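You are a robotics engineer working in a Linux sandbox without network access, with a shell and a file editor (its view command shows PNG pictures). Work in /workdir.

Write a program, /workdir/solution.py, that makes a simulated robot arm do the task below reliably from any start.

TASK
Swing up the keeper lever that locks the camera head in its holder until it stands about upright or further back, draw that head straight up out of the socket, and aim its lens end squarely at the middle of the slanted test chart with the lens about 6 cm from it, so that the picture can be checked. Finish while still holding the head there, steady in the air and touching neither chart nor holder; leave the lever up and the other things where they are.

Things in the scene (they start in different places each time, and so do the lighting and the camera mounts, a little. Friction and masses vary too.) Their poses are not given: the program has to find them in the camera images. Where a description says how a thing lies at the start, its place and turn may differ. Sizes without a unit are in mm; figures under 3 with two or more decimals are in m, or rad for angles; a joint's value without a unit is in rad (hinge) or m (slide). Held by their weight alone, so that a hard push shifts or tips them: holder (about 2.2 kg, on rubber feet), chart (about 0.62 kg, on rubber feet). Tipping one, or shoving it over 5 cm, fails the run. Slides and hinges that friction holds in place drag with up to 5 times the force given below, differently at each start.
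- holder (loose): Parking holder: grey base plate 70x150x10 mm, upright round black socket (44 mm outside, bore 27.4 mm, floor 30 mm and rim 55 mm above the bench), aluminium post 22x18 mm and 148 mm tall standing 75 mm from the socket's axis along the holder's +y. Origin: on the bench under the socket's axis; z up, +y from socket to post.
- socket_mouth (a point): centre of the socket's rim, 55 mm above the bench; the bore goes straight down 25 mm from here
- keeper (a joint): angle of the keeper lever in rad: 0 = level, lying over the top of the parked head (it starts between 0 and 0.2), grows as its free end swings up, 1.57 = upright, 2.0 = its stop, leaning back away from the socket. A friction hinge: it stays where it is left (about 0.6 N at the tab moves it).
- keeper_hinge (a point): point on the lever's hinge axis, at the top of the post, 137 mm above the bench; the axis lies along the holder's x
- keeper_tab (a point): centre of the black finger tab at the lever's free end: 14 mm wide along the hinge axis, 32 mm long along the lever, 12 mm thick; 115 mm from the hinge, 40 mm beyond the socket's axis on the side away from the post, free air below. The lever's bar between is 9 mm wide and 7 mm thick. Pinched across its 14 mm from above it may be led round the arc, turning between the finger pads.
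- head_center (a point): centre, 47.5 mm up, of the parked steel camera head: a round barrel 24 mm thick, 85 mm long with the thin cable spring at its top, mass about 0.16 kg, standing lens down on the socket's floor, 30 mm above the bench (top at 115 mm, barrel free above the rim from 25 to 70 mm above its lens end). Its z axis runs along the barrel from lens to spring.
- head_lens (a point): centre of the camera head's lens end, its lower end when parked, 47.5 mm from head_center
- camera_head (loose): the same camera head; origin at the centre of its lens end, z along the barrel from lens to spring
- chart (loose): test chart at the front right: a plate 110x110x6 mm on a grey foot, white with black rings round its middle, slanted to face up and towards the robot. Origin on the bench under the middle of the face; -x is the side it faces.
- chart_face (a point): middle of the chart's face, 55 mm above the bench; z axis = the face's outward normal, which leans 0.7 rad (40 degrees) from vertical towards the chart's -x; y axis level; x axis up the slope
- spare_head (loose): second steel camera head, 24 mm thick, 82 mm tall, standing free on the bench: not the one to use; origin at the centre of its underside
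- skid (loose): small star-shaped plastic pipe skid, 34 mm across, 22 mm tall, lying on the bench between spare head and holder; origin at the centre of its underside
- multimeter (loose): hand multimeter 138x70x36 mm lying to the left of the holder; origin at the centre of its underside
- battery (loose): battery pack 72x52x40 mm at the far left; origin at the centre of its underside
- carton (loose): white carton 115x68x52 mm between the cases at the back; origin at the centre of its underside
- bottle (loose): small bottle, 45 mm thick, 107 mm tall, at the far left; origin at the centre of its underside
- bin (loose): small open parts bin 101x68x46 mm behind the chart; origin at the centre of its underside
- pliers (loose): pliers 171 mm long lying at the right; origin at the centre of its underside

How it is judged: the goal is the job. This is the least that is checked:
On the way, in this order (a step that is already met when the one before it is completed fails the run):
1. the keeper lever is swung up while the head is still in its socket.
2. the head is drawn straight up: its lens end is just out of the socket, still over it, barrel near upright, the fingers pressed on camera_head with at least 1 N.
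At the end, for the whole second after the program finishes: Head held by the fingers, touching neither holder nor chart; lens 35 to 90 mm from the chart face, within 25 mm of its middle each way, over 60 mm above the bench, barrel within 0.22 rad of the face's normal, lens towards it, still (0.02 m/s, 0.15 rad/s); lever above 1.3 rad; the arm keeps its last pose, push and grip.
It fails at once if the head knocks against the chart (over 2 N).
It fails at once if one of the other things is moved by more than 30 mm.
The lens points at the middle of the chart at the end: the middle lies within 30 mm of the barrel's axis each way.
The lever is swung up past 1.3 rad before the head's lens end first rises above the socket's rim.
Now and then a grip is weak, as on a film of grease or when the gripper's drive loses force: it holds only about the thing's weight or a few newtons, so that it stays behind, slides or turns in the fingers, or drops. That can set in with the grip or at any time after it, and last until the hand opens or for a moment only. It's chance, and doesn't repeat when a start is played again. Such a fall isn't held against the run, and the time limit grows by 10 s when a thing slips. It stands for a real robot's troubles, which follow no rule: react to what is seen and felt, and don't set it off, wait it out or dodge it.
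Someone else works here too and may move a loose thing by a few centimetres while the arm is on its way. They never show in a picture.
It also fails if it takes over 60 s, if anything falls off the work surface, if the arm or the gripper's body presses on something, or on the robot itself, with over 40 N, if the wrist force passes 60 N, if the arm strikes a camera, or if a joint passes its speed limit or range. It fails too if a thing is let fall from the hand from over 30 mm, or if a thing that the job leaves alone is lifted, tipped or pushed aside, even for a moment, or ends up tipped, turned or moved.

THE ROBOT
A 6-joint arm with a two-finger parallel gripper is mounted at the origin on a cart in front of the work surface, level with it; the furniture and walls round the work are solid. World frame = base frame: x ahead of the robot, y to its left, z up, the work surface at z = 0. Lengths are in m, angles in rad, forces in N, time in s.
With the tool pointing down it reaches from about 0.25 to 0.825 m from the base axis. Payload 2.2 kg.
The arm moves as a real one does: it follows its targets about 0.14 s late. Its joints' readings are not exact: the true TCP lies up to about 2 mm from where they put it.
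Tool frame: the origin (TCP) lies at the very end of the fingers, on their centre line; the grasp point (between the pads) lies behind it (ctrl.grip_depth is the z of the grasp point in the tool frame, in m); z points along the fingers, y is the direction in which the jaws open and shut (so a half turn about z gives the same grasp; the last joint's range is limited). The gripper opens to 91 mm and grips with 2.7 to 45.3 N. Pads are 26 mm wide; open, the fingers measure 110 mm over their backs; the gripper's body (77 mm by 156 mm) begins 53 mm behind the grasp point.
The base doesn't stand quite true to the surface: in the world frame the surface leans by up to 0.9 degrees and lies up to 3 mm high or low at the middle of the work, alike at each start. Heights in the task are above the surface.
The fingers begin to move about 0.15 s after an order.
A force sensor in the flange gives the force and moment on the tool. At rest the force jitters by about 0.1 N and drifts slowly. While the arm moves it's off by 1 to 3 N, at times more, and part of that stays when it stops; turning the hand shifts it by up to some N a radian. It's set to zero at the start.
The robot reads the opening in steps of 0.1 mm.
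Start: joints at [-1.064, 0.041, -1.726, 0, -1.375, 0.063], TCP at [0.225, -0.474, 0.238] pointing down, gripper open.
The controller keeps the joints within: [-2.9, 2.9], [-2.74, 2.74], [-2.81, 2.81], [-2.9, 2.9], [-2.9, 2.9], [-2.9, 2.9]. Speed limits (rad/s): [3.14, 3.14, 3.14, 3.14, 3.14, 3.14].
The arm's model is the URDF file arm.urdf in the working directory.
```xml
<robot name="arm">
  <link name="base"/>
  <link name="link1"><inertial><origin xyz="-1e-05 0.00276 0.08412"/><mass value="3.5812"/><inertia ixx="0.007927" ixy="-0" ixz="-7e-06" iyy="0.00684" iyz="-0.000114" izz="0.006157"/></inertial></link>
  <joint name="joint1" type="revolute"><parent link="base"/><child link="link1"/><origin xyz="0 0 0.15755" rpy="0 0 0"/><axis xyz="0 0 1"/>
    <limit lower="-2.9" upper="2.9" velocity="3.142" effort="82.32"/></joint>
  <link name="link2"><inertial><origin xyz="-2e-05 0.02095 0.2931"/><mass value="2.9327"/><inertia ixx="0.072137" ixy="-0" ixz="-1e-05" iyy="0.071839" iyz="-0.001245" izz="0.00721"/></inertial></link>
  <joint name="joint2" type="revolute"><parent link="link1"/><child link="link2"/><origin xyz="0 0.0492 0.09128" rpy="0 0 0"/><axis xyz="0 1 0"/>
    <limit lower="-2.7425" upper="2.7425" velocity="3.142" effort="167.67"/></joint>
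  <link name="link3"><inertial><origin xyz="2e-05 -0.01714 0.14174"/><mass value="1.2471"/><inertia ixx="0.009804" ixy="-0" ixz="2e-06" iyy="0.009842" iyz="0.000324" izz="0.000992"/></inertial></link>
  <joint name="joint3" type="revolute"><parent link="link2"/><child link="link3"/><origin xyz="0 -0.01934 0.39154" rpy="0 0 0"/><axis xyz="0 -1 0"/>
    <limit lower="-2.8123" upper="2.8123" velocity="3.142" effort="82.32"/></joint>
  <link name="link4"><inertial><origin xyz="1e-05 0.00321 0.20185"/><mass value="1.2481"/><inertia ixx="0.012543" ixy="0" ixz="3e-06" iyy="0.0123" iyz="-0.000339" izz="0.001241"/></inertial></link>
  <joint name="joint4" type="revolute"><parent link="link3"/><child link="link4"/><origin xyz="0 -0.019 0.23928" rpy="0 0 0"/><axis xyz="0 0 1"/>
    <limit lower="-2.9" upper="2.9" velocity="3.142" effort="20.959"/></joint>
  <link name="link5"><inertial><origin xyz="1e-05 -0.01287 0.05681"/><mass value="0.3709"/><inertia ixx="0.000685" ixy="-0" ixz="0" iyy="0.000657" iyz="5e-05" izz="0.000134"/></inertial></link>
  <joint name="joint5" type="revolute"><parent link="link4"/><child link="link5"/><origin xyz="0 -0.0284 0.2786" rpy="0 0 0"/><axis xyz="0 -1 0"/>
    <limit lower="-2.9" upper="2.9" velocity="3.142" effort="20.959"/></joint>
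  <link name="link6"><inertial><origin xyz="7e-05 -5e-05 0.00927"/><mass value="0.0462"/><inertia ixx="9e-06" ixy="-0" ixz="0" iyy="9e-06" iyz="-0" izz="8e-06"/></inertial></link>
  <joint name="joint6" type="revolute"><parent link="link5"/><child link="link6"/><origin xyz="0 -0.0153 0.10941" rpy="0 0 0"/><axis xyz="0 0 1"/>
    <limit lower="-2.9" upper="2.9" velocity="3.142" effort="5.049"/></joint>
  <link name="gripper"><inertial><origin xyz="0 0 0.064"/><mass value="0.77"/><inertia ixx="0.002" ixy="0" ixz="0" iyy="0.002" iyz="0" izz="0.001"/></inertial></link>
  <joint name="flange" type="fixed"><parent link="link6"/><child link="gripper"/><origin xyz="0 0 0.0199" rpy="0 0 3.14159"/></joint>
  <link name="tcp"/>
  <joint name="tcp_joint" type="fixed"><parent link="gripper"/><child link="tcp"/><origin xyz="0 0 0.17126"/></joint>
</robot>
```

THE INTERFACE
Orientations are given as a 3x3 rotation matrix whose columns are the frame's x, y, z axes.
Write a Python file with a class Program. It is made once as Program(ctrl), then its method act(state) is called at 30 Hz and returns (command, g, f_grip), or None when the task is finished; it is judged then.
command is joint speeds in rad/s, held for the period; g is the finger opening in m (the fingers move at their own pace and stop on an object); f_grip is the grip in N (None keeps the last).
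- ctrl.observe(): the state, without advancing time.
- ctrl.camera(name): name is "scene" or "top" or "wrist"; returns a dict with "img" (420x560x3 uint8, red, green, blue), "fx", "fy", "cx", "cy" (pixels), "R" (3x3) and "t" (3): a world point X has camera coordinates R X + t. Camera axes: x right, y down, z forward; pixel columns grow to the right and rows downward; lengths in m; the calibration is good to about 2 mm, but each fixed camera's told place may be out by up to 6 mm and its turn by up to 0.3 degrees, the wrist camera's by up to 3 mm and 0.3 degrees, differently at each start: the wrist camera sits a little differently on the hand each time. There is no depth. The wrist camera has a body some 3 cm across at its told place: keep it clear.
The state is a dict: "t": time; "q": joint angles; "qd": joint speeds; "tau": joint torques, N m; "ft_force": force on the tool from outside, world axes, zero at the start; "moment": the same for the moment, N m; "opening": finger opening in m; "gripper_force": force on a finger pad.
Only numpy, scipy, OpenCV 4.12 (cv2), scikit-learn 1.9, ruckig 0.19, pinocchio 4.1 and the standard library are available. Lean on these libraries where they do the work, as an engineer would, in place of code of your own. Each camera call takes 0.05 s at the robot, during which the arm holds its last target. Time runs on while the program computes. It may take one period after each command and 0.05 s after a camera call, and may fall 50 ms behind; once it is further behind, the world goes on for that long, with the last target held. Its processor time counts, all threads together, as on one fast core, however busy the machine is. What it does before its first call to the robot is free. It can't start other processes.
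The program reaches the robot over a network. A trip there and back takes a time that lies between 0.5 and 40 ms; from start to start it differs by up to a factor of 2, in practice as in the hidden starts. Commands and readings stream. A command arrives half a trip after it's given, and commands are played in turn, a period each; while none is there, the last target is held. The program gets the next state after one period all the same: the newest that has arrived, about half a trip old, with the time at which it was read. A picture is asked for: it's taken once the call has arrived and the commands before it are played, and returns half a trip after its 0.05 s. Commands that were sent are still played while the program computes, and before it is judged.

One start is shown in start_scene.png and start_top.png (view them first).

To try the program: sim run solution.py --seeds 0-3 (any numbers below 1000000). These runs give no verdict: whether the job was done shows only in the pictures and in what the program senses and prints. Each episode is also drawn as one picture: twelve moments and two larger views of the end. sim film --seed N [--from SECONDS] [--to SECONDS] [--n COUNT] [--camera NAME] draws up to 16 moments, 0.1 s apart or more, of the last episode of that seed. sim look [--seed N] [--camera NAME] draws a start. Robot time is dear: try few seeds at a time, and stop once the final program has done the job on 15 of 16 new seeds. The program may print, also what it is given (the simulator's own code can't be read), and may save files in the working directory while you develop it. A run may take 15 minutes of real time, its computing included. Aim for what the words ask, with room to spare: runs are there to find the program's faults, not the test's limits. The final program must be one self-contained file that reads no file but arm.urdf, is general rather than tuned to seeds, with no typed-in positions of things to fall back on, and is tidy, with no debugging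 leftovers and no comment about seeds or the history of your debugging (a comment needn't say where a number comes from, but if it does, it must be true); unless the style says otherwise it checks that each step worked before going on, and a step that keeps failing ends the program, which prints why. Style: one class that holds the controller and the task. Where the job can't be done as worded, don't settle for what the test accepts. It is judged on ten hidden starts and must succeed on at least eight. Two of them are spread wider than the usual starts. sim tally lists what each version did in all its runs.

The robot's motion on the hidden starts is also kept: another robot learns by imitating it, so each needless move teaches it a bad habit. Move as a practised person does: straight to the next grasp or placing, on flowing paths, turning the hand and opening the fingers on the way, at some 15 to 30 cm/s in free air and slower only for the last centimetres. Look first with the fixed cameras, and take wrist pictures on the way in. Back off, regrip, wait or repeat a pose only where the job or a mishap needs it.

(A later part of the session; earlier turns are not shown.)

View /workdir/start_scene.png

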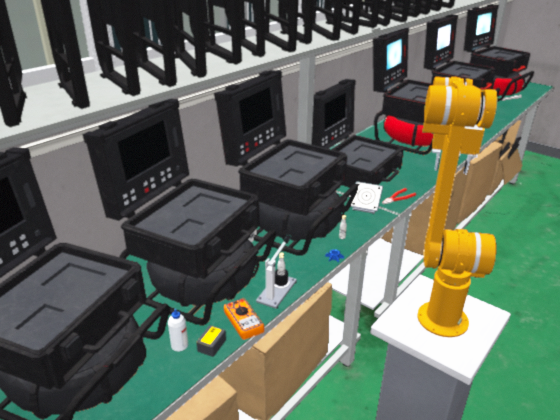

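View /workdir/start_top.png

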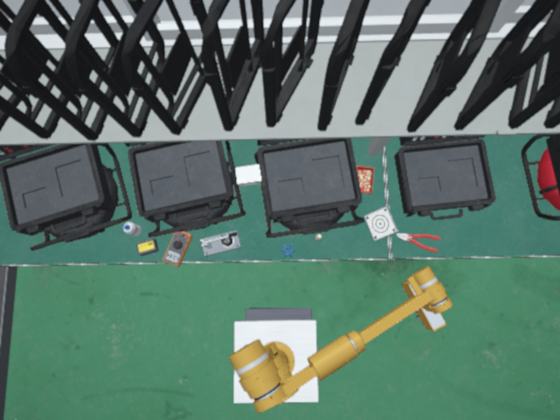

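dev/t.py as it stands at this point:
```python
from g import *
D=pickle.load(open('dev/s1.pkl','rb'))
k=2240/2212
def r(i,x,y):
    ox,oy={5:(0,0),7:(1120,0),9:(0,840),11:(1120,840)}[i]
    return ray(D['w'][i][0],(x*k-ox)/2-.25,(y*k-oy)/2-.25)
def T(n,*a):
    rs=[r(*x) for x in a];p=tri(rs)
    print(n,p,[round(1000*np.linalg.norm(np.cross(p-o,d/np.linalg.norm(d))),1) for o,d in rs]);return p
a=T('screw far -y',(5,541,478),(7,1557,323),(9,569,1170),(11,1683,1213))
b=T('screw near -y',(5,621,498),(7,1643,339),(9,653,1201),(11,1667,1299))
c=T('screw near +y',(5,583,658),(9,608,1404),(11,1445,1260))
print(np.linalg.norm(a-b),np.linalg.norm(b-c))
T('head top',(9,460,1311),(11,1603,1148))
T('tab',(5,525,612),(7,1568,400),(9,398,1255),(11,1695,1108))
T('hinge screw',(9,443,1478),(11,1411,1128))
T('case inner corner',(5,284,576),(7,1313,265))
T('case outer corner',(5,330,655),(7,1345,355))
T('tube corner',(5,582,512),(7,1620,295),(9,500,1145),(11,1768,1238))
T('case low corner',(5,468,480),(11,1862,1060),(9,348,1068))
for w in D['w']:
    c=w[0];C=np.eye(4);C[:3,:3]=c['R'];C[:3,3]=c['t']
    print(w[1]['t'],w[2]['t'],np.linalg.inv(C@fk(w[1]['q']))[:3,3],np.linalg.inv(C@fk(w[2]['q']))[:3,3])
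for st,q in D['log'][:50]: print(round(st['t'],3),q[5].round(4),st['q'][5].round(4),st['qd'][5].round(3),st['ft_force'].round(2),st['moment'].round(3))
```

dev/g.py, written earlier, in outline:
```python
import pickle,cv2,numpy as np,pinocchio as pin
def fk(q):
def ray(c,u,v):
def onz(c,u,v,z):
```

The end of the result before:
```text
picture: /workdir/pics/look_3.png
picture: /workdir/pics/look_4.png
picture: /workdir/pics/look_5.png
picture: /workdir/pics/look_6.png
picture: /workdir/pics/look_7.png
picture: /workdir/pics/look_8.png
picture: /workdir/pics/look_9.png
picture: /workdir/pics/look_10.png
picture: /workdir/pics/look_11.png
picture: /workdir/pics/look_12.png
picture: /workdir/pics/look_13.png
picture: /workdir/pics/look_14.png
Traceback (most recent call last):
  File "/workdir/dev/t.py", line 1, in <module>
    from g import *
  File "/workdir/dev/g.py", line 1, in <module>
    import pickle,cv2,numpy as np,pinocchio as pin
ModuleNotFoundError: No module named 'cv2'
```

```bash
cd /workdir; python3 dev/t.py; python3 - <<'E'
import cv2,numpy as np
im=[cv2.resize(cv2.imread(f'pics/look_{i}.png')[160:290,160:450],None,fx=2.2,fy=2.2,interpolation=cv2.INTER_CUBIC) for i in range(3,15)]
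cv2.imwrite('dev/v.png',np.vstack([np.hstack(im[i:i+3]) for i in range(0,12,3)]))
E
```

View /workdir/dev/v.png

```text
screw far -y [0.5146 0.0609 0.0162] [np.float64(1.1), np.float64(0.3), np.float64(1.0), np.float64(1.2)]
screw near -y [0.4634 0.0702 0.0172] [np.float64(0.7), np.float64(0.6), np.float64(0.8), np.float64(1.0)]
screw near +y [0.4857 0.1921 0.018 ] [np.float64(0.9), np.float64(1.4), np.float64(1.0)]
0.05203807712040306 0.12395482542631214
head top [0.4926 0.0963 0.1301] [np.float64(0.3), np.float64(0.3)]
tab [0.4902 0.0611 0.164 ] [np.float64(1.1), np.float64(1.5), np.float64(0.6), np.float64(1.1)]
hinge screw [0.4953 0.1712 0.1423] [np.float64(0.0), np.float64(0.0)]
case inner corner [ 0.5459 -0.0022  0.2496] [np.float64(1.7), np.float64(1.7)]
case outer corner [0.5346 0.0219 0.2541] [np.float64(2.3), np.float64(2.3)]
tube corner [0.4684 0.0278 0.1222] [np.float64(3.8), np.float64(2.5), np.float64(5.8), np.float64(11.3)]
case low corner [ 0.513  -0.0024  0.1619] [np.float64(2.3), np.float64(1.4), np.float64(1.8)]
0.6 0.6583 [ 0.0851 -0.013  -0.1507] [ 0.0918 -0.0003 -0.1504]
1.5583 1.6083 [ 0.0851 -0.013  -0.1507] [ 0.0852 -0.013  -0.1509]
2.1083 2.1583 [ 0.0851 -0.013  -0.1507] [ 0.0959 -0.011  -0.1489]
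3.0583 3.1083 [ 0.0851 -0.013  -0.1507] [ 0.0851 -0.0131 -0.1507]
3.6083 3.6583 [ 0.0851 -0.013  -0.1507] [ 0.0949 -0.0107 -0.1514]
4.5583 4.6083 [ 0.0851 -0.013  -0.1507] [ 0.0851 -0.013  -0.1507]
5.1083 5.1667 [ 0.084  -0.0135 -0.1508] [ 0.092  -0.0103 -0.1503]
6.0667 6.1167 [ 0.0851 -0.013  -0.1507] [ 0.0851 -0.013  -0.1507]
6.6167 6.6667 [ 0.0851 -0.013  -0.1507] [ 0.0849 -0.0257 -0.1539]
7.5667 7.6167 [ 0.0851 -0.013  -0.1507] [ 0.0851 -0.0133 -0.1509]
8.5833 8.6333 [ 0.0851 -0.013  -0.1507] [ 0.0858 -0.0082 -0.1499]
10.0 10.0583 [ 0.0851 -0.013  -0.1507] [ 0.0851 -0.013  -0.1507]
0.0 0.0626 0.0626 -0.002 [0. 0. 0.] [-0.     0.001  0.001]
0.133 0.065 0.0626 0.002 [-0.01 -0.05 -0.11] [0.008 0.009 0.005]
0.167 0.0719 0.0626 0.002 [-0.03  0.06 -0.03] [ 0.002 -0.008  0.006]
0.2 0.0831 0.0629 0.063 [-0.21 -0.1  -0.25] [-0.002  0.013  0.009]
0.233 0.0981 0.0666 0.149 [-0.57 -0.25 -0.42] [-0.009  0.044  0.007]
0.267 0.1167 0.0728 0.232 [-0.95 -0.93 -0.29] [-0.015  0.07  -0.005]
0.3 0.1386 0.082 0.323 [-1.57 -0.64 -0.63] [-0.027  0.083 -0.003]
0.333 0.1634 0.0943 0.417 [-1.27 -0.75 -0.32] [-0.043  0.049  0.009]
0.367 0.1908 0.1097 0.514 [-1.78 -0.99 -0.43] [-0.038  0.056 -0.002]
0.4 0.2205 0.1283 0.606 [-1.56 -0.72 -0.82] [-0.025  0.062  0.002]
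0.433 0.2521 0.1498 0.688 [-1.4  -1.32 -1.21] [-0.024  0.068  0.006]
0.467 0.2854 0.174 0.769 [ 0.1  -0.57 -1.11] [-0.015  0.064  0.005]
0.5 0.3199 0.2006 0.837 [-0.77 -1.27 -0.16] [-0.012  0.064  0.018]
0.533 0.3554 0.2295 0.899 [-0.51 -0.89  0.12] [-0.008  0.07   0.008]
0.567 0.3916 0.2602 0.953 [-0.27  0.4   0.21] [-0.009  0.074  0.008]
0.6 0.4281 0.2925 0.994 [-1.66 -0.48 -0.04] [0.002 0.066 0.004]
0.692 0.4646 0.3734 0.671 [ 1.11  1.08 -0.08] [ 0.108 -0.024  0.017]
0.725 0.5007 0.3959 0.703 [-0.95 -0.98  0.61] [0.039 0.085 0.022]
0.758 0.5363 0.4206 0.789 [-1.04 -1.65  0.01] [-0.019  0.154  0.011]
0.792 0.5708 0.4481 0.867 [-1.36 -1.91  1.22] [-0.033  0.147  0.009]
0.825 0.6041 0.4779 0.922 [-0.53 -1.18  1.44] [-0.026  0.128  0.004]
0.858 0.6357 0.5091 0.95 [ 0.5  -1.41  0.34] [-0.009  0.126  0.018]
0.892 0.6653 0.5408 0.961 [ 0.3  -2.18  1.27] [0.003 0.123 0.011]
0.925 0.6927 0.5725 0.944 [-0.91 -1.1   1.07] [0.024 0.119 0.02 ]
0.958 0.7175 0.6034 0.914 [-0.87 -0.78  1.8 ] [0.032 0.123 0.015]
0.992 0.7394 0.6331 0.87 [-0.39 -0.12  1.23] [0.032 0.129 0.027]
1.025 0.758 0.661 0.81 [-0.37 -0.8   1.18] [0.037 0.136 0.008]
1.058 0.7731 0.6868 0.745 [-1.19 -1.29  0.81] [0.045 0.133 0.014]
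1.092 0.7842 0.7102 0.66 [-0.28 -1.02  0.67] [0.05  0.135 0.021]
1.125 0.7912 0.7306 0.569 [-0.57 -0.67  0.72] [0.05  0.15  0.034]
1.158 0.7936 0.7478 0.464 [-1.17 -0.98  0.74] [0.049 0.143 0.028]
1.192 0.7936 0.7615 0.353 [-1.4  -1.3   0.96] [0.058 0.152 0.031]
1.225 0.7936 0.7717 0.259 [-1.31 -1.04  0.67] [0.058 0.159 0.027]
1.258 0.7936 0.7789 0.177 [-1.09 -1.2   0.22] [0.044 0.17  0.021]
1.292 0.7936 0.7838 0.122 [-0.68 -1.48  0.51] [0.026 0.171 0.024]
1.325 0.7936 0.7871 0.08 [-1.23 -1.3   0.19] [0.023 0.18  0.021]
1.358 0.7936 0.7893 0.055 [-1.36 -1.38 -0.1 ] [0.014 0.197 0.026]
1.392 0.7936 0.7908 0.034 [-1.03 -1.27  0.09] [0.008 0.199 0.017]
1.425 0.7936 0.7917 0.023 [-1.   -1.49  0.06] [0.004 0.197 0.024]
1.458 0.7936 0.7923 0.016 [-0.63 -1.11  0.09] [0.008 0.197 0.031]
1.492 0.7936 0.7927 0.013 [-0.91 -1.2   0.17] [0.005 0.205 0.024]
1.525 0.7936 0.793 0.007 [-0.91 -1.18  0.37] [0.002 0.204 0.028]
1.558 0.7936 0.7932 0.005 [-1.03 -1.11  0.14] [0.004 0.197 0.03 ]
1.642 0.7947 0.7934 0.002 [-0.93 -1.43  0.38] [0.013 0.21  0.03 ]
1.675 0.798 0.7936 0.012 [-1.16 -1.43  0.55] [-0.005  0.211  0.02 ]
1.708 0.8033 0.7943 0.036 [-1.35 -1.59  0.14] [-0.009  0.206  0.016]
1.742 0.8104 0.796 0.067 [-1.51 -1.84  0.21] [-0.022  0.214  0.008]
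1.775 0.8193 0.7989 0.108 [-1.37 -2.    0.21] [-0.04   0.214  0.006]
1.808 0.8297 0.8032 0.153 [-0.88 -1.76 -0.44] [-0.042  0.215  0.007]
1.842 0.8415 0.8091 0.201 [-0.55 -1.77 -0.24] [-0.046  0.218  0.007]
```

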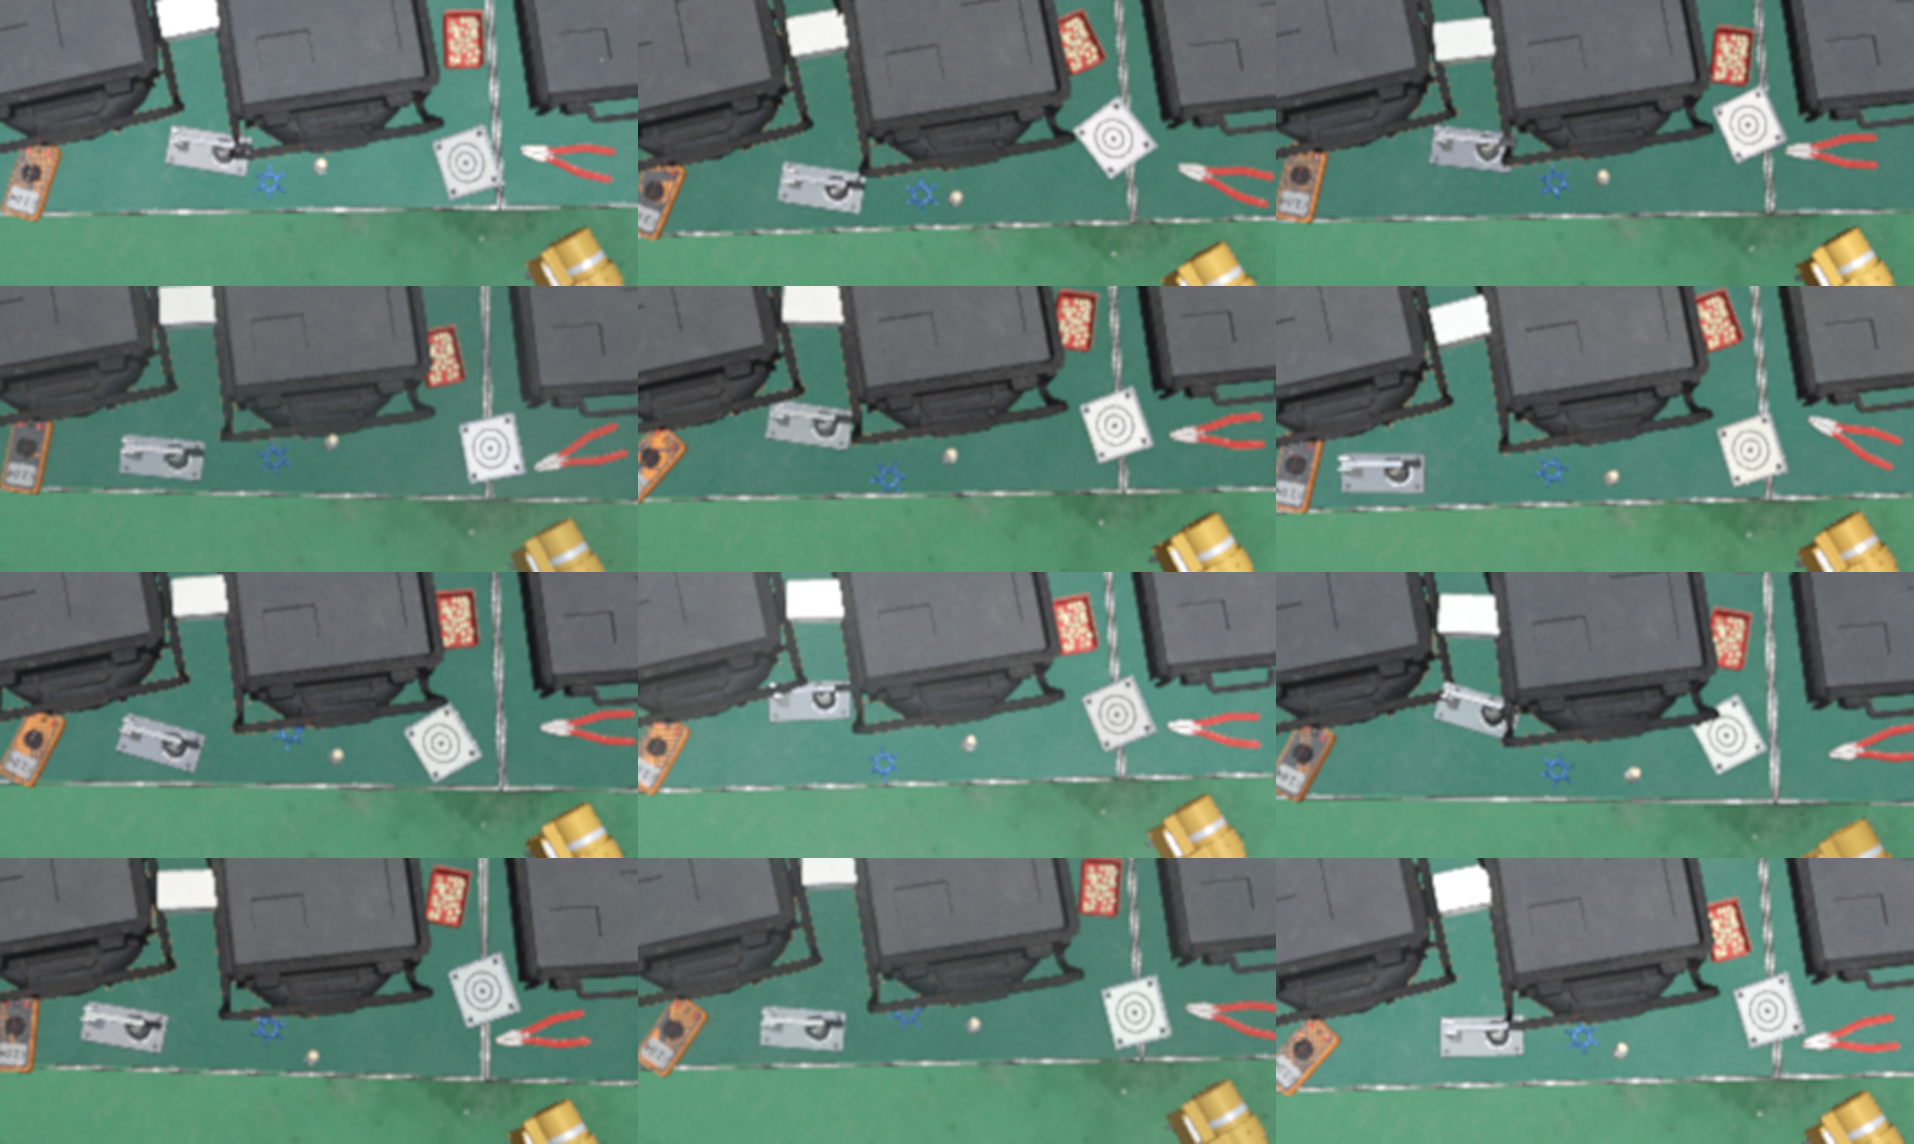

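```bash
cd /workdir; cat > dev/touch.py <<'E'
import numpy as np, sys
import pinocchio as pin
from scipy.spatial.transform import Rotation as Rot
class Program:
    def __init__(s, ctrl):
        s.c=ctrl; s.m=pin.buildModelFromUrdf('arm.urdf'); s.d=s.m.createData(); s.f=s.m.getFrameId('tcp')
        s.gen=s.run(); s.g=0.002
    def fk(s,q):
        pin.framesForwardKinematics(s.m,s.d,q); return s.d.oMf[s.f].translation.copy()
    def ik(s,p,R,q,n=60):
        q=q.copy()
        for _ in range(n):
            J=pin.computeFrameJacobian(s.m,s.d,q,s.f,pin.LOCAL_WORLD_ALIGNED); pin.framesForwardKinematics(s.m,s.d,q); M=s.d.oMf[s.f]
            e=np.r_[p-M.translation,pin.log3(R@M.rotation.T)]
            dq=np.linalg.solve(J.T@J+1e-4*np.eye(6),J.T@e); q+=dq*min(1,.2/max(abs(dq).max(),1e-9))
        return q
    def act(s,st):
        s.st=st
        v=next(s.gen,None)
        return None if v is None else (v,s.g,20.)
    def go(s,p,r):
        q1=s.ik(np.array(p),r,s.q); q0=s.q.copy(); n=int(30*max(1.,abs(q1-q0).max()*1.3))
        for i in range(1,n+1):
            u=i/n; qn=q0+(q1-q0)*u*u*(3-2*u); v=(qn-s.q)*30; s.q=qn; yield v
        for i in range(8): yield np.zeros(6)
    def probe(s,a,b,r):
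        yield from s.go(a,r)
        a=np.array(a);b=np.array(b);n=int(np.linalg.norm(b-a)/.025*30);f0=s.st['ft_force'].copy();t0=s.st['tau'].copy()
        for i in range(n):
            qn=s.ik(a+(b-a)*i/n,r,s.q,3);v=(qn-s.q)*30;s.q=qn;yield v
            if np.linalg.norm(s.st['ft_force']-f0)>4.5: print('contact',s.fk(s.st['q']).round(3),(s.st['ft_force']-f0).round(1));break
        else: print('free to',b)
        yield from s.go(a,r)
    def run(s):
        s.q=s.st['q'].copy()
        def R(yaw,tilt): return Rot.from_euler('y',-tilt).as_matrix()@Rot.from_euler('z',yaw).as_matrix()@np.diag([1,-1,-1.])
        yield from s.go((.42,-.2,.3),R(-1.57,0))
        yield from s.probe((.555,-.02,.28),(.555,-.02,.19),R(-1.57,0))
        yield from s.probe((.62,-.05,.28),(.62,-.05,.19),R(-1.57,0))
        yield from s.go((.45,-.02,.28),R(0,.5))
        yield from s.probe((.47,-.02,.2),(.60,-.02,.2),R(0,.7))
        yield from s.probe((.473,.0,.17),(.473,.0,.07),R(0,.6))
E
sim run dev/touch.py --seeds 8
```

```text
seed 8: ran (31.77 s)
  peaks (forces smoothed over 0.04 s; joint_speed as a share of its limit): {'wrist_N': 1.14, 'joint_speed': 0.37}
  printed:
    free to [ 0.555 -0.02   0.19 ]
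    free to [ 0.62 -0.05  0.19]
    free to [ 0.6  -0.02  0.2 ]
    free to [0.473 0.    0.07 ]
seed 8 drawn, picture: /workdir/pics/film_5_8.png
1 run
```

```bash
cd /workdir; cat > dev/t2.py <<'E'
from g import *
D=pickle.load(open('dev/s1.pkl','rb'));D0=pickle.load(open('dev/s0.pkl','rb'))
def rect(c,o,ex,ey,w,h,s=.00025):
    a,b=np.meshgrid(np.arange(-w,w,s),np.arange(h,-h,-s))
    P=(o+a[...,None]*ex+b[...,None]*ey)@c['R'].T+c['t']
    im=cv2.remap(c['img'],(P[...,0]/P[...,2]*c['fx']+c['cx']).astype('f4'),(P[...,1]/P[...,2]*c['fy']+c['cy']).astype('f4'),cv2.INTER_CUBIC)
    im[::40,::4]=(255,0,0);im[::4,::40]=(255,0,0)
    return im
a=np.array([0.5146,0.0609,0.0162]);b=np.array([0.4634,0.0702,0.0172]);c=np.array([0.4857,0.1921,0.018])
ey=(c-b)/np.linalg.norm(c-b);ey[2]=0;ex=np.array([ey[1],-ey[0],0]);ez=np.array([0,0,1.])
mid=(a+c)/2;mid[2]=.016
o=mid-.03*ey;o[2]=.006
print(o)
ims=[rect(D['w'][11][0],mid,-ey,ex,.1,.09),rect(D['w'][11][0],o+.08*ez+.02*ey,-ey,ez,.1,.09),rect(D['w'][9][0],o+.08*ez+.02*ey,-ey,ez,.1,.09)]
c=D0['w'][1][0]
g=cv2.cvtColor(c['img'],cv2.COLOR_RGB2GRAY)
pts=np.array([[250,149],[340,112],[369,170],[292,197]],'f4')
from scipy.ndimage import center_of_mass
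for i,p in enumerate(pts.astype(int)):
    w=np.clip(150-g[p[1]-5:p[1]+6,p[0]-5:p[0]+6].astype(float),0,None);y,x=center_of_mass(w);pts[i]=p+[x-5,y-5]
H=cv2.getPerspectiveTransform(pts,np.array([[-1,-1],[1,-1],[1,1],[-1,1]],'f4')*np.float32(264)+np.float32([400,360]))
im=cv2.warpPerspective(c['img'],H,(800,720),flags=cv2.INTER_CUBIC);im[::60,::4]=(255,0,0);im[::4,40::60]=(255,0,0)
ims.append(im)
K=np.array([[c['fx'],0,c['cx']],[0,c['fy'],c['cy']],[0,0,1]])
ok,r,t=cv2.solvePnP(np.array([[-1,1,0],[1,1,0],[1,-1,0],[-1,-1,0]])*.044,pts,K,None,flags=cv2.SOLVEPNP_IPPE)
print(c['R'].T@(t[:,0]-c['t']),c['R'].T@cv2.Rodrigues(r)[0])
cv2.imwrite('dev/v.png',np.vstack([np.hstack(ims[:2]),np.hstack(ims[2:])])[...,::-1])
E
python3 dev/t2.py
```

View /workdir/dev/v.png

```text
[0.4948 0.097  0.006 ]
[ 0.4638 -0.3468  0.0482] [[-0.917   0.2961 -0.2673]
 [-0.3988 -0.6987  0.5939]
 [-0.0109  0.6512  0.7588]]
```

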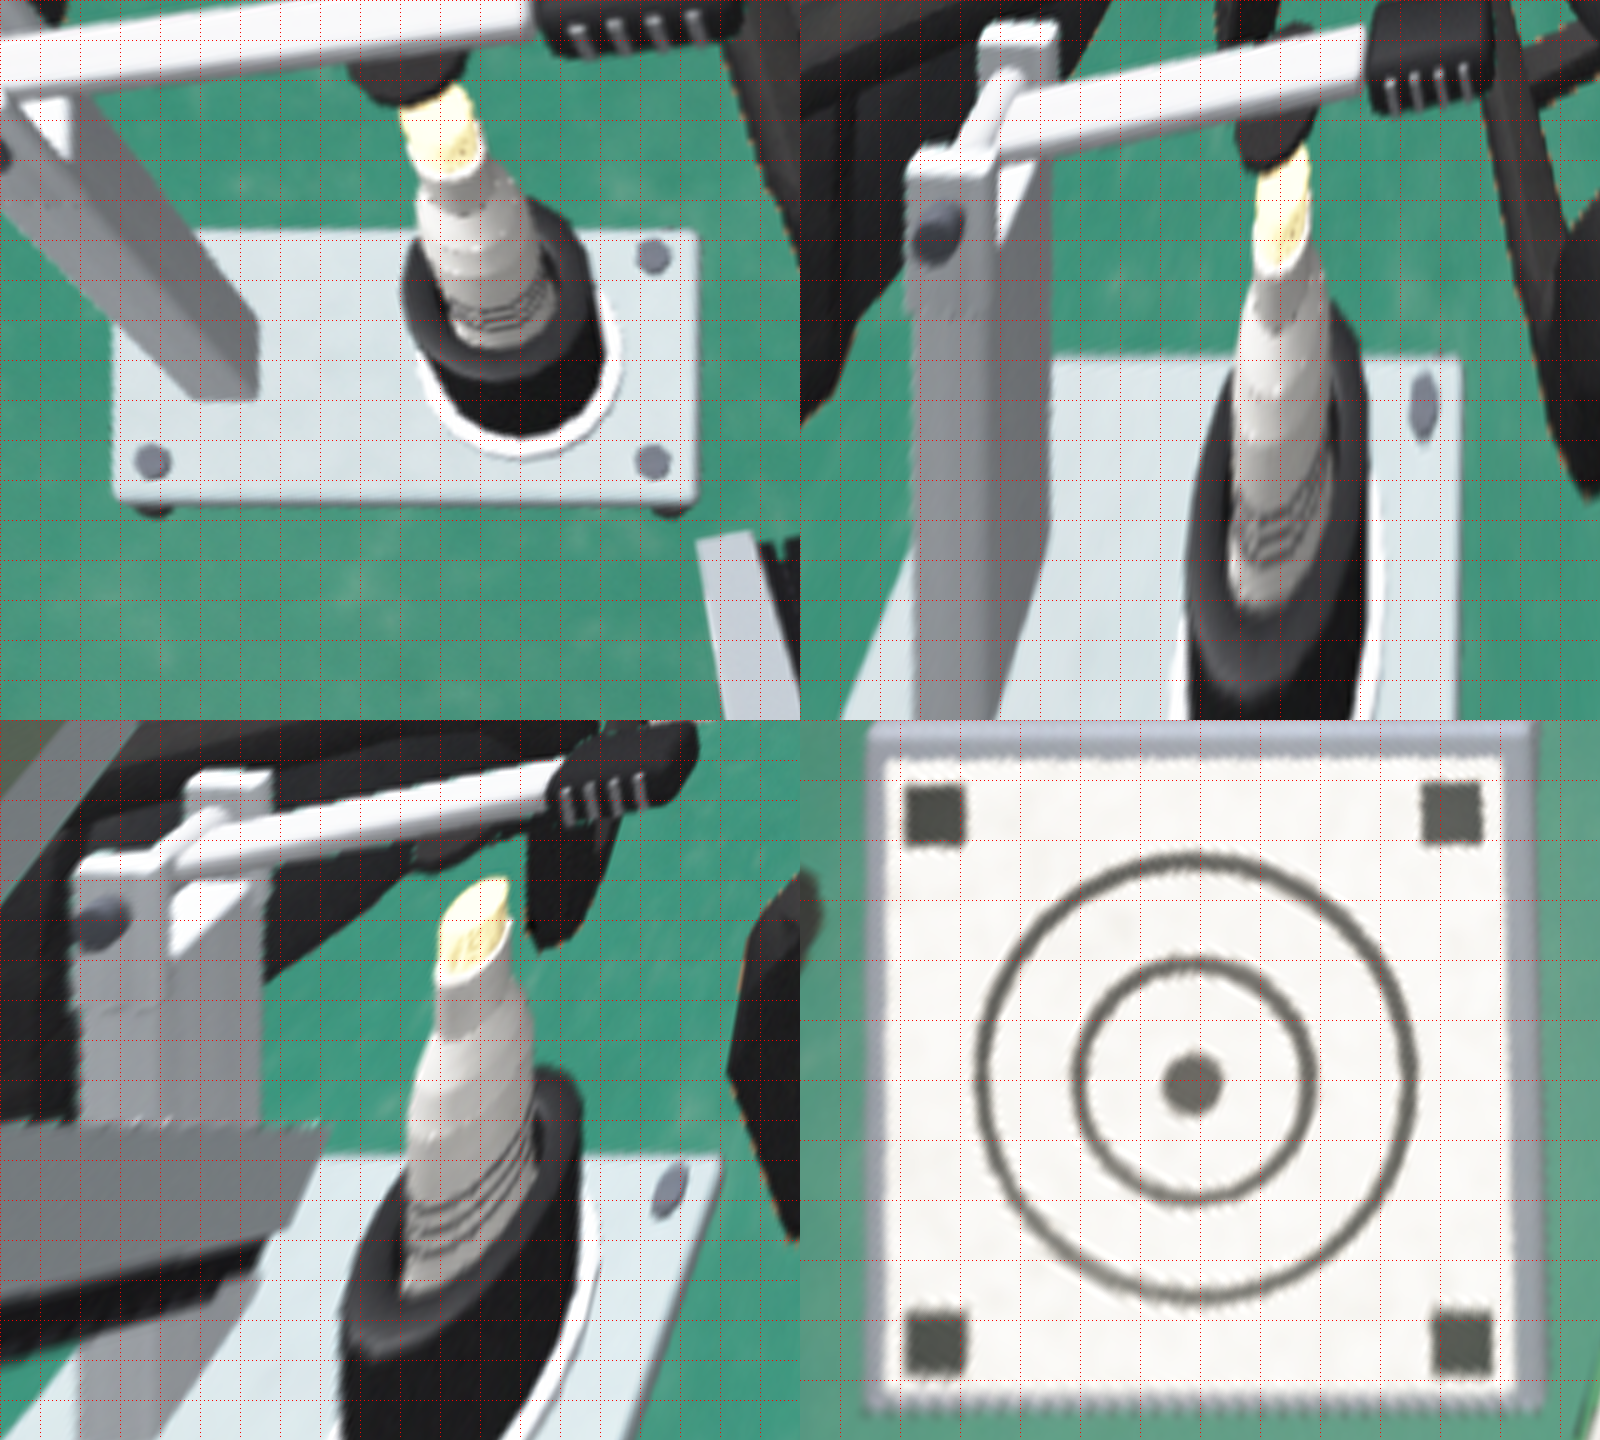

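```bash
cd /workdir; cat > dev/vis.py <<'E'
import cv2
import numpy as np
from scipy.ndimage import map_coordinates
from scipy.optimize import least_squares
from scipy.spatial.transform import Rotation

def rot(vector):
    return cv2.Rodrigues(np.asarray(vector, float))[0]

def box(centre, size):
    return np.add(centre, (np.indices((2, 2, 2)).reshape(3, -1).T - 0.5) * size) / 1000

def drum(radius, *heights, x=0, y=0):
    a = np.linspace(0, 2 * np.pi, 20, endpoint=False)
    return np.array([(x + radius * np.cos(t), y + radius * np.sin(t), z) for z in heights for t in a]) / 1000

X, Y, Z = np.eye(3)
DARK, BENCH, GREY, BRIGHT = 1, 2, 4, 6
HINGE = np.array([0, 0.075, 0.137])
FACE = np.array([0, 0, 0.055])
SLANT = rot(-0.7 * Y)
HEAD = [(drum(12, 25, 62), GREY), (drum(7, 62, 94), BRIGHT)]
STAND = ([(box((0, 30, 7), (69, 149, 6)), BRIGHT)]
         + [(drum(4.5, 11, x=x, y=y), GREY) for x in (-26, 26) for y in (-33, 93)]
         + [(box((0, 75, 78), (22, 18, 136)), GREY), (drum(22, 12, 55), DARK)]
         + [(v + 0.03 * Z, tone) for v, tone in HEAD])
LEVER = [(drum(11, -9, -4, y=-75), DARK), (box((0, -53, 0), (9, 92, 7)), BRIGHT), (box((0, -115, 0), (13, 32, 11)), DARK)]
CHART = [(v @ SLANT.T + FACE, tone) for v, tone in
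         [(box((0, 0, 0), (106, 106, 0)), BRIGHT)]
         + [(box((x, y, 0), (10, 10, 0)), DARK) for x in (-43.5, 43.5) for y in (-43.5, 43.5)]
         + [(drum(r, 0), tone) for r, tone in ((37, DARK), (34.4, BRIGHT), (20.6, DARK), (18, BRIGHT), (5, DARK))]]

def frame(pose):
    return rot([pose[4], pose[5], 0]) @ rot(pose[3] * Z)

def holder_model(pose):
    swing = rot(-pose[6] * X)
    R = frame(pose)
    parts = STAND + [(v @ swing.T + HINGE, tone) for v, tone in LEVER]
    return np.vstack([v for v, _ in parts]) @ R.T + pose[:3], parts

def chart_model(pose):
    return np.vstack([v for v, _ in CHART]) @ frame(pose).T + pose[:3], CHART

def project(view, points):
    p = points @ view["R"].T + view["t"]
    return p[..., :2] / np.maximum(p[..., 2:], 0.02) * (view["fx"], view["fy"]) + (view["cx"], view["cy"])

def pixels(image, uv):
    uv = uv.astype(np.float32)
    return cv2.remap(image, uv, None, cv2.INTER_LINEAR, borderValue=np.nan)

def outline(model, pose, view, spacing):
    """Visible light/dark edges: weights on the vertices, and image normals that point to the light side."""
    vertices, parts = model(pose)
    uv = project(view, vertices)
    owner = np.zeros(view["white"].shape, np.uint8)
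    edges, first = [], 0
    for k, (v, _) in enumerate(parts, 1):
        hull = first + cv2.convexHull(uv[first:first + len(v)].astype(np.float32), returnPoints=False)[:, 0]
        cv2.fillConvexPoly(owner, np.round(uv[hull] * 16).astype(np.int32), k, shift=4)
        edges.append(np.c_[hull, np.roll(hull, -1), np.full(len(hull), k)])
        first += len(v)
    a, b, part = np.vstack(edges).T
    along = uv[b] - uv[a]
    length = np.linalg.norm(along, axis=1).clip(1e-6)
    ends = np.cumsum(length)
    s = np.arange(spacing / 2, ends[-1], spacing)
    e = np.searchsorted(ends, s)
    share = ((ends[e] - s) / length[e])[:, None]
    at = uv[b[e]] - share * along[e]
    out = along[e, ::-1] * (1, -1) / length[e, None]
    inner, outer = (map_coordinates(owner, (at + d * out)[:, ::-1].T, order=0) for d in (-1.0, 1.7))
    tones = np.array([BENCH] + [tone for _, tone in parts])
    step = tones[outer] - tones[inner]
    keep = (inner == part[e]) & (outer < inner) & (abs(step) >= 2) & np.isfinite(pixels(view["white"], at[None])[0])
    a, b, share = a[e][keep], b[e][keep], share[keep]
    return (lambda v: share * v[a] + (1 - share) * v[b]), out[keep] * np.sign(step[keep])[:, None]

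def search(model, poses, shifts, views, blur):
    """Best of the poses, each tried at all the shifts."""
    images = [cv2.GaussianBlur(view["white"], (0, 0), blur) for view in views]
    best = (-np.inf, None)
    for pose in poses:
        score = 0
        for view, image in zip(views, images):
            place, normal = outline(model, pose, view, 2.5 * blur)
            if len(normal) < 10: continue
            uv = project(view, place(model(pose)[0]) + shifts[:, None])
            rise = pixels(image, uv + 1.3 * blur * normal) - pixels(image, uv - 1.3 * blur * normal)
            score = score + np.nan_to_num(rise).clip(-40, 40).mean(1)
        if np.max(score) > best[0]:
            best = (np.max(score), pose + np.r_[shifts[np.argmax(score)], np.zeros(len(pose) - 3)])
    return best[1]

def refine(model, pose, prior, sigma, views, reaches):
    for reach in reaches:
        offsets = np.arange(-reach - 1, reach + 1.1, 0.5)
        matches, wanted = [], 0
        for view in views:
            place, normal = outline(model, pose, view, 3)
            if not len(normal): continue
            uv = project(view, place(model(pose)[0]))
            profile = pixels(view["white"], uv[:, None] + offsets[:, None] * normal[:, None])
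            rise = np.nan_to_num(profile[:, 3:] - profile[:, :-3])
            middle = (offsets[3:] + offsets[:-3]) / 2
            peak = np.argmax(rise * np.exp(-0.5 * (middle / reach) ** 2), axis=1)
            weight = rise.clip(0) ** 2 * (abs(middle - middle[peak, None]) < 1.3) + 1e-9
            found = uv + normal * ((weight @ middle) / weight.sum(1))[:, None]
            good = rise[np.arange(len(peak)), peak] > 12
            matches.append((view, place, normal * good[:, None], found, good))
        def misfit(p):
            vertices = model(p)[0]
            return np.concatenate([((project(view, place(vertices)) - found) * normal).sum(1) for view, place, normal, found, _ in matches])
        r0 = misfit(pose)
        J = np.array([misfit(pose + d) - r0 for d in np.diag(sigma) * 1e-3]).T * 1e3
        u0 = (pose - prior) / sigma
        u = np.zeros(len(pose))
        for _ in range(5):
            w = 1 / (1 + ((r0 + J @ u) / (0.35 * reach)) ** 2) / 2.0 ** 2
            u = -np.linalg.solve(J.T * w @ J + np.eye(len(u)), J.T * w @ r0 + u0)
        pose = pose + u * sigma
    good = np.concatenate([m[-1] for m in matches])
    return pose, np.mean(good & (abs(misfit(pose)) < 1.2)), len(good)

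def grid(half_x, half_y, step):
    x, y = np.mgrid[-half_x:half_x + 1e-6:step, -half_y:half_y + 1e-6:step].reshape(2, -1)
    return np.c_[x, y, 0 * x]

def prep(c, T=None, g=None):
    c = dict(c); c["white"] = c["img"].min(2).astype(np.float32)
    if T is not None:
        m = np.zeros(c["white"].shape, np.uint8); m[345:] = 1
        for s in (-1, 1):
            uv = project(c, box((0, s * (g * 500 + 5), -31), (32, 16, 68)) @ T[:3, :3].T + T[:3, 3])
            cv2.fillConvexPoly(m, cv2.convexHull(uv.astype(np.int32)), 1)
        c["white"][m > 0] = np.nan
    return c

def draw(model, pose, view, k=3, half=110):
    place, n = outline(model, pose, view, 3)
    uv = project(view, place(model(pose)[0]))
    c = np.median(uv, 0).astype(int) if len(uv) else np.array([280, 210])
    M = np.array([[k, 0, k * (half - c[0])], [0, k, k * (half - c[1])]], float)
    im = cv2.warpAffine(view["img"], M, (2 * half * k,) * 2, flags=cv2.INTER_CUBIC)
    for p, d in zip(uv @ M[:, :2].T + M[:, 2], n):
        cv2.circle(im, tuple(np.round(p).astype(int)), 1, (255, 0, 0), -1)
    return im
E
cat > dev/tv.py <<'E'
from vis import *
from g import fk
import pickle,time
np.set_printoptions(precision=4,suppress=True,linewidth=150)
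rows=[]
for f in ('s0','s1'):
    D=pickle.load(open(f'dev/{f}.pkl','rb'))
    views=[prep(D['fixed'][n]) for n in('top','scene')]
    t=time.process_time()
    mid=np.array([.52,0,0]);sh=grid(.14,.6,.007)
    top=views[0]; b=cv2.blur(top['white'],(11,11))
    sh=sh[pixels(b,project(top,mid+sh)[None])[0]>np.median(pixels(b,project(top,mid+sh)[None]))+25];print(len(sh))
    h=search(holder_model,[np.r_[mid,y,0,0,.1] for y in np.arange(-1,1.01,.14)],sh,views,1.)
    c=search(chart_model,[np.r_[mid,y,0,0] for y in np.arange(-1.5,.6,.14)],sh,views,1.)
    print(h,c,time.process_time()-t)
    sig=np.array([.05,.05,.003,.3,.008,.008,.1])
    h,q,n=refine(holder_model,h,h,sig,views,(3,2,2));print(h,q,n)
    c,q,n=refine(chart_model,c,c,sig[:6],views,(3,2,2));print(c,q,n,time.process_time()-t)
    ims=[draw(holder_model,h,views[1],10,33)]
    for i in (3,4,5,6,7,8,9,10,11):
        v=prep(D['w'][i][0],fk(D['w'][i][1]['q']),D['w'][i][1]['opening'])
        t=time.process_time()
        h1=search(holder_model,[h+np.eye(7)[3]*y for y in np.arange(-.3,.31,.1)],grid(.06,.06,.005),[v],2.5)
        t1=time.process_time()
        h2,q,n=refine(holder_model,h1,h,sig,[v],(8,5,3,2));print(i,h1[[0,1,3]],h2,round(q,2),n,round(t1-t,3),round(time.process_time()-t1,3))
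        if i in(7,11): ims.append(draw(holder_model,h2,v))
    for i in (0,1,2):
        v=prep(D['w'][i][0],fk(D['w'][i][1]['q']),D['w'][i][1]['opening'])
        c1=search(chart_model,[c+np.eye(6)[3]*y for y in np.arange(-.3,.31,.1)],grid(.06,.06,.005),[v],2.5)
        c2,q,n=refine(chart_model,c1,c,sig[:6],[v],(8,5,3,2));print(i,c2,q,n)
    ims[0]=draw(chart_model,c2,v,5,66) if f=='s0' else ims[0]
    rows.append(np.hstack(ims))
cv2.imwrite('dev/v.png',np.vstack(rows)[...,::-1])
E
python3 dev/tv.py
```

View /workdir/dev/v.png

```text
995
[0.513 0.037 0.    0.12  0.    0.    0.1  ] [ 0.457 -0.341  0.    -0.94   0.     0.   ] 0.3988240380000001
[0.5097 0.0403 0.0031 0.0774 0.0006 0.0015 0.1484] 0.8098159509202454 163
[ 0.4593 -0.3441  0.0015 -1.1426  0.0003  0.    ] 0.8902439024390244 82 0.41422473299999996
3 [0.5147 0.0353 0.0774] [0.5139 0.0366 0.0031 0.0807 0.0008 0.0018 0.1484] 0.56 100 0.022 0.007
4 [0.5097 0.0303 0.0774] [0.5138 0.0358 0.0013 0.0776 0.0021 0.0011 0.0187] 0.47 179 0.031 0.008
5 [0.5147 0.0353 0.0774] [0.5132 0.0344 0.0016 0.0769 0.001  0.0058 0.2192] 0.67 239 0.045 0.008
6 [0.5097 0.0303 0.0774] [0.5127 0.0339 0.0018 0.0731 0.0023 0.0045 0.1792] 0.63 217 0.04 0.008
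7 [0.5147 0.0353 0.0774] [0.5123 0.0331 0.0026 0.0734 0.0001 0.004  0.1813] 0.61 277 0.046 0.008
8 [0.5147 0.0353 0.0774] [ 0.5131  0.0337  0.0015  0.0762 -0.0004  0.0041  0.1731] 0.64 339 0.058 0.009
9 [0.5147 0.0353 0.0774] [ 0.5146  0.0343  0.0031  0.0874 -0.001   0.0014  0.179 ] 0.63 398 0.09 0.01
10 [0.5147 0.0353 0.0774] [ 0.5131  0.0348  0.0024  0.0858 -0.0004  0.0015  0.1709] 0.61 386 0.079 0.011
11 [0.5097 0.0353 0.0774] [0.5109 0.0346 0.0011 0.0773 0.     0.0061 0.1791] 0.64 379 0.08 0.009
0 [ 0.4657 -0.3453 -0.0027 -1.1617 -0.0063  0.0047] 0.9965156794425087 287
1 [ 0.4639 -0.3472 -0.004  -1.1595 -0.0028  0.0033] 0.9700272479564033 367
2 [ 0.4636 -0.3487 -0.0051 -1.1569 -0.0038  0.0012] 0.9225181598062954 413
1117
[ 0.499  0.1    0.    -0.16   0.     0.     0.1  ] [ 0.541 -0.439  0.    -1.36   0.     0.   ] 0.40918411200000016
[ 0.5024  0.1004 -0.0042 -0.1432 -0.0012  0.0002  0.1219] 0.783625730994152 171
[ 0.5414 -0.4443 -0.0013 -1.2205  0.0003 -0.    ] 0.5833333333333334 72 0.422399387
3 [ 0.5524  0.0854 -0.1432] [ 0.5564  0.0877 -0.004   0.0578 -0.0013 -0.      0.1219] 0.24 67 0.013 0.007
4 [ 0.4974  0.1054 -0.1432] [ 0.499   0.1084 -0.0036 -0.1929 -0.0011  0.0006  0.1219] 0.7 81 0.017 0.006
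5 [ 0.4974  0.1054 -0.1432] [ 0.4975  0.1038 -0.0037 -0.1811  0.001   0.0078  0.2095] 0.83 240 0.035 0.007
6 [ 0.4974  0.1054 -0.1432] [ 0.4967  0.1039 -0.0039 -0.1788 -0.0004  0.0021  0.1219] 0.85 139 0.024 0.007
7 [ 0.4974  0.1004 -0.1432] [ 0.496   0.1015 -0.0029 -0.185  -0.0009  0.0098  0.1882] 0.88 237 0.035 0.007
8 [ 0.4974  0.1004 -0.1432] [ 0.4976  0.1017 -0.0033 -0.1884  0.0014  0.0071  0.192 ] 0.71 239 0.033 0.007
9 [ 0.5074  0.1054 -0.2432] [ 0.4996  0.1026 -0.0019 -0.1797  0.0017  0.0065  0.1997] 0.69 317 0.041 0.007
10 [ 0.5024  0.1004 -0.1432] [ 0.4978  0.1007 -0.0033 -0.1774  0.0016  0.0079  0.2048] 0.74 354 0.053 0.007
11 [ 0.5024  0.1004 -0.1432] [ 0.4978  0.0972 -0.0021 -0.1817  0.0004  0.0054  0.199 ] 0.71 366 0.061 0.008
0 [ 0.5423 -0.4421 -0.0047 -1.2488 -0.0056  0.0034] 0.9973045822102425 371
1 [ 0.539  -0.4426 -0.0053 -1.2431  0.0015  0.0007] 0.9422110552763819 398
2 [ 0.5362 -0.4425 -0.     -1.2379  0.0028 -0.0002] 0.8144796380090498 221
```

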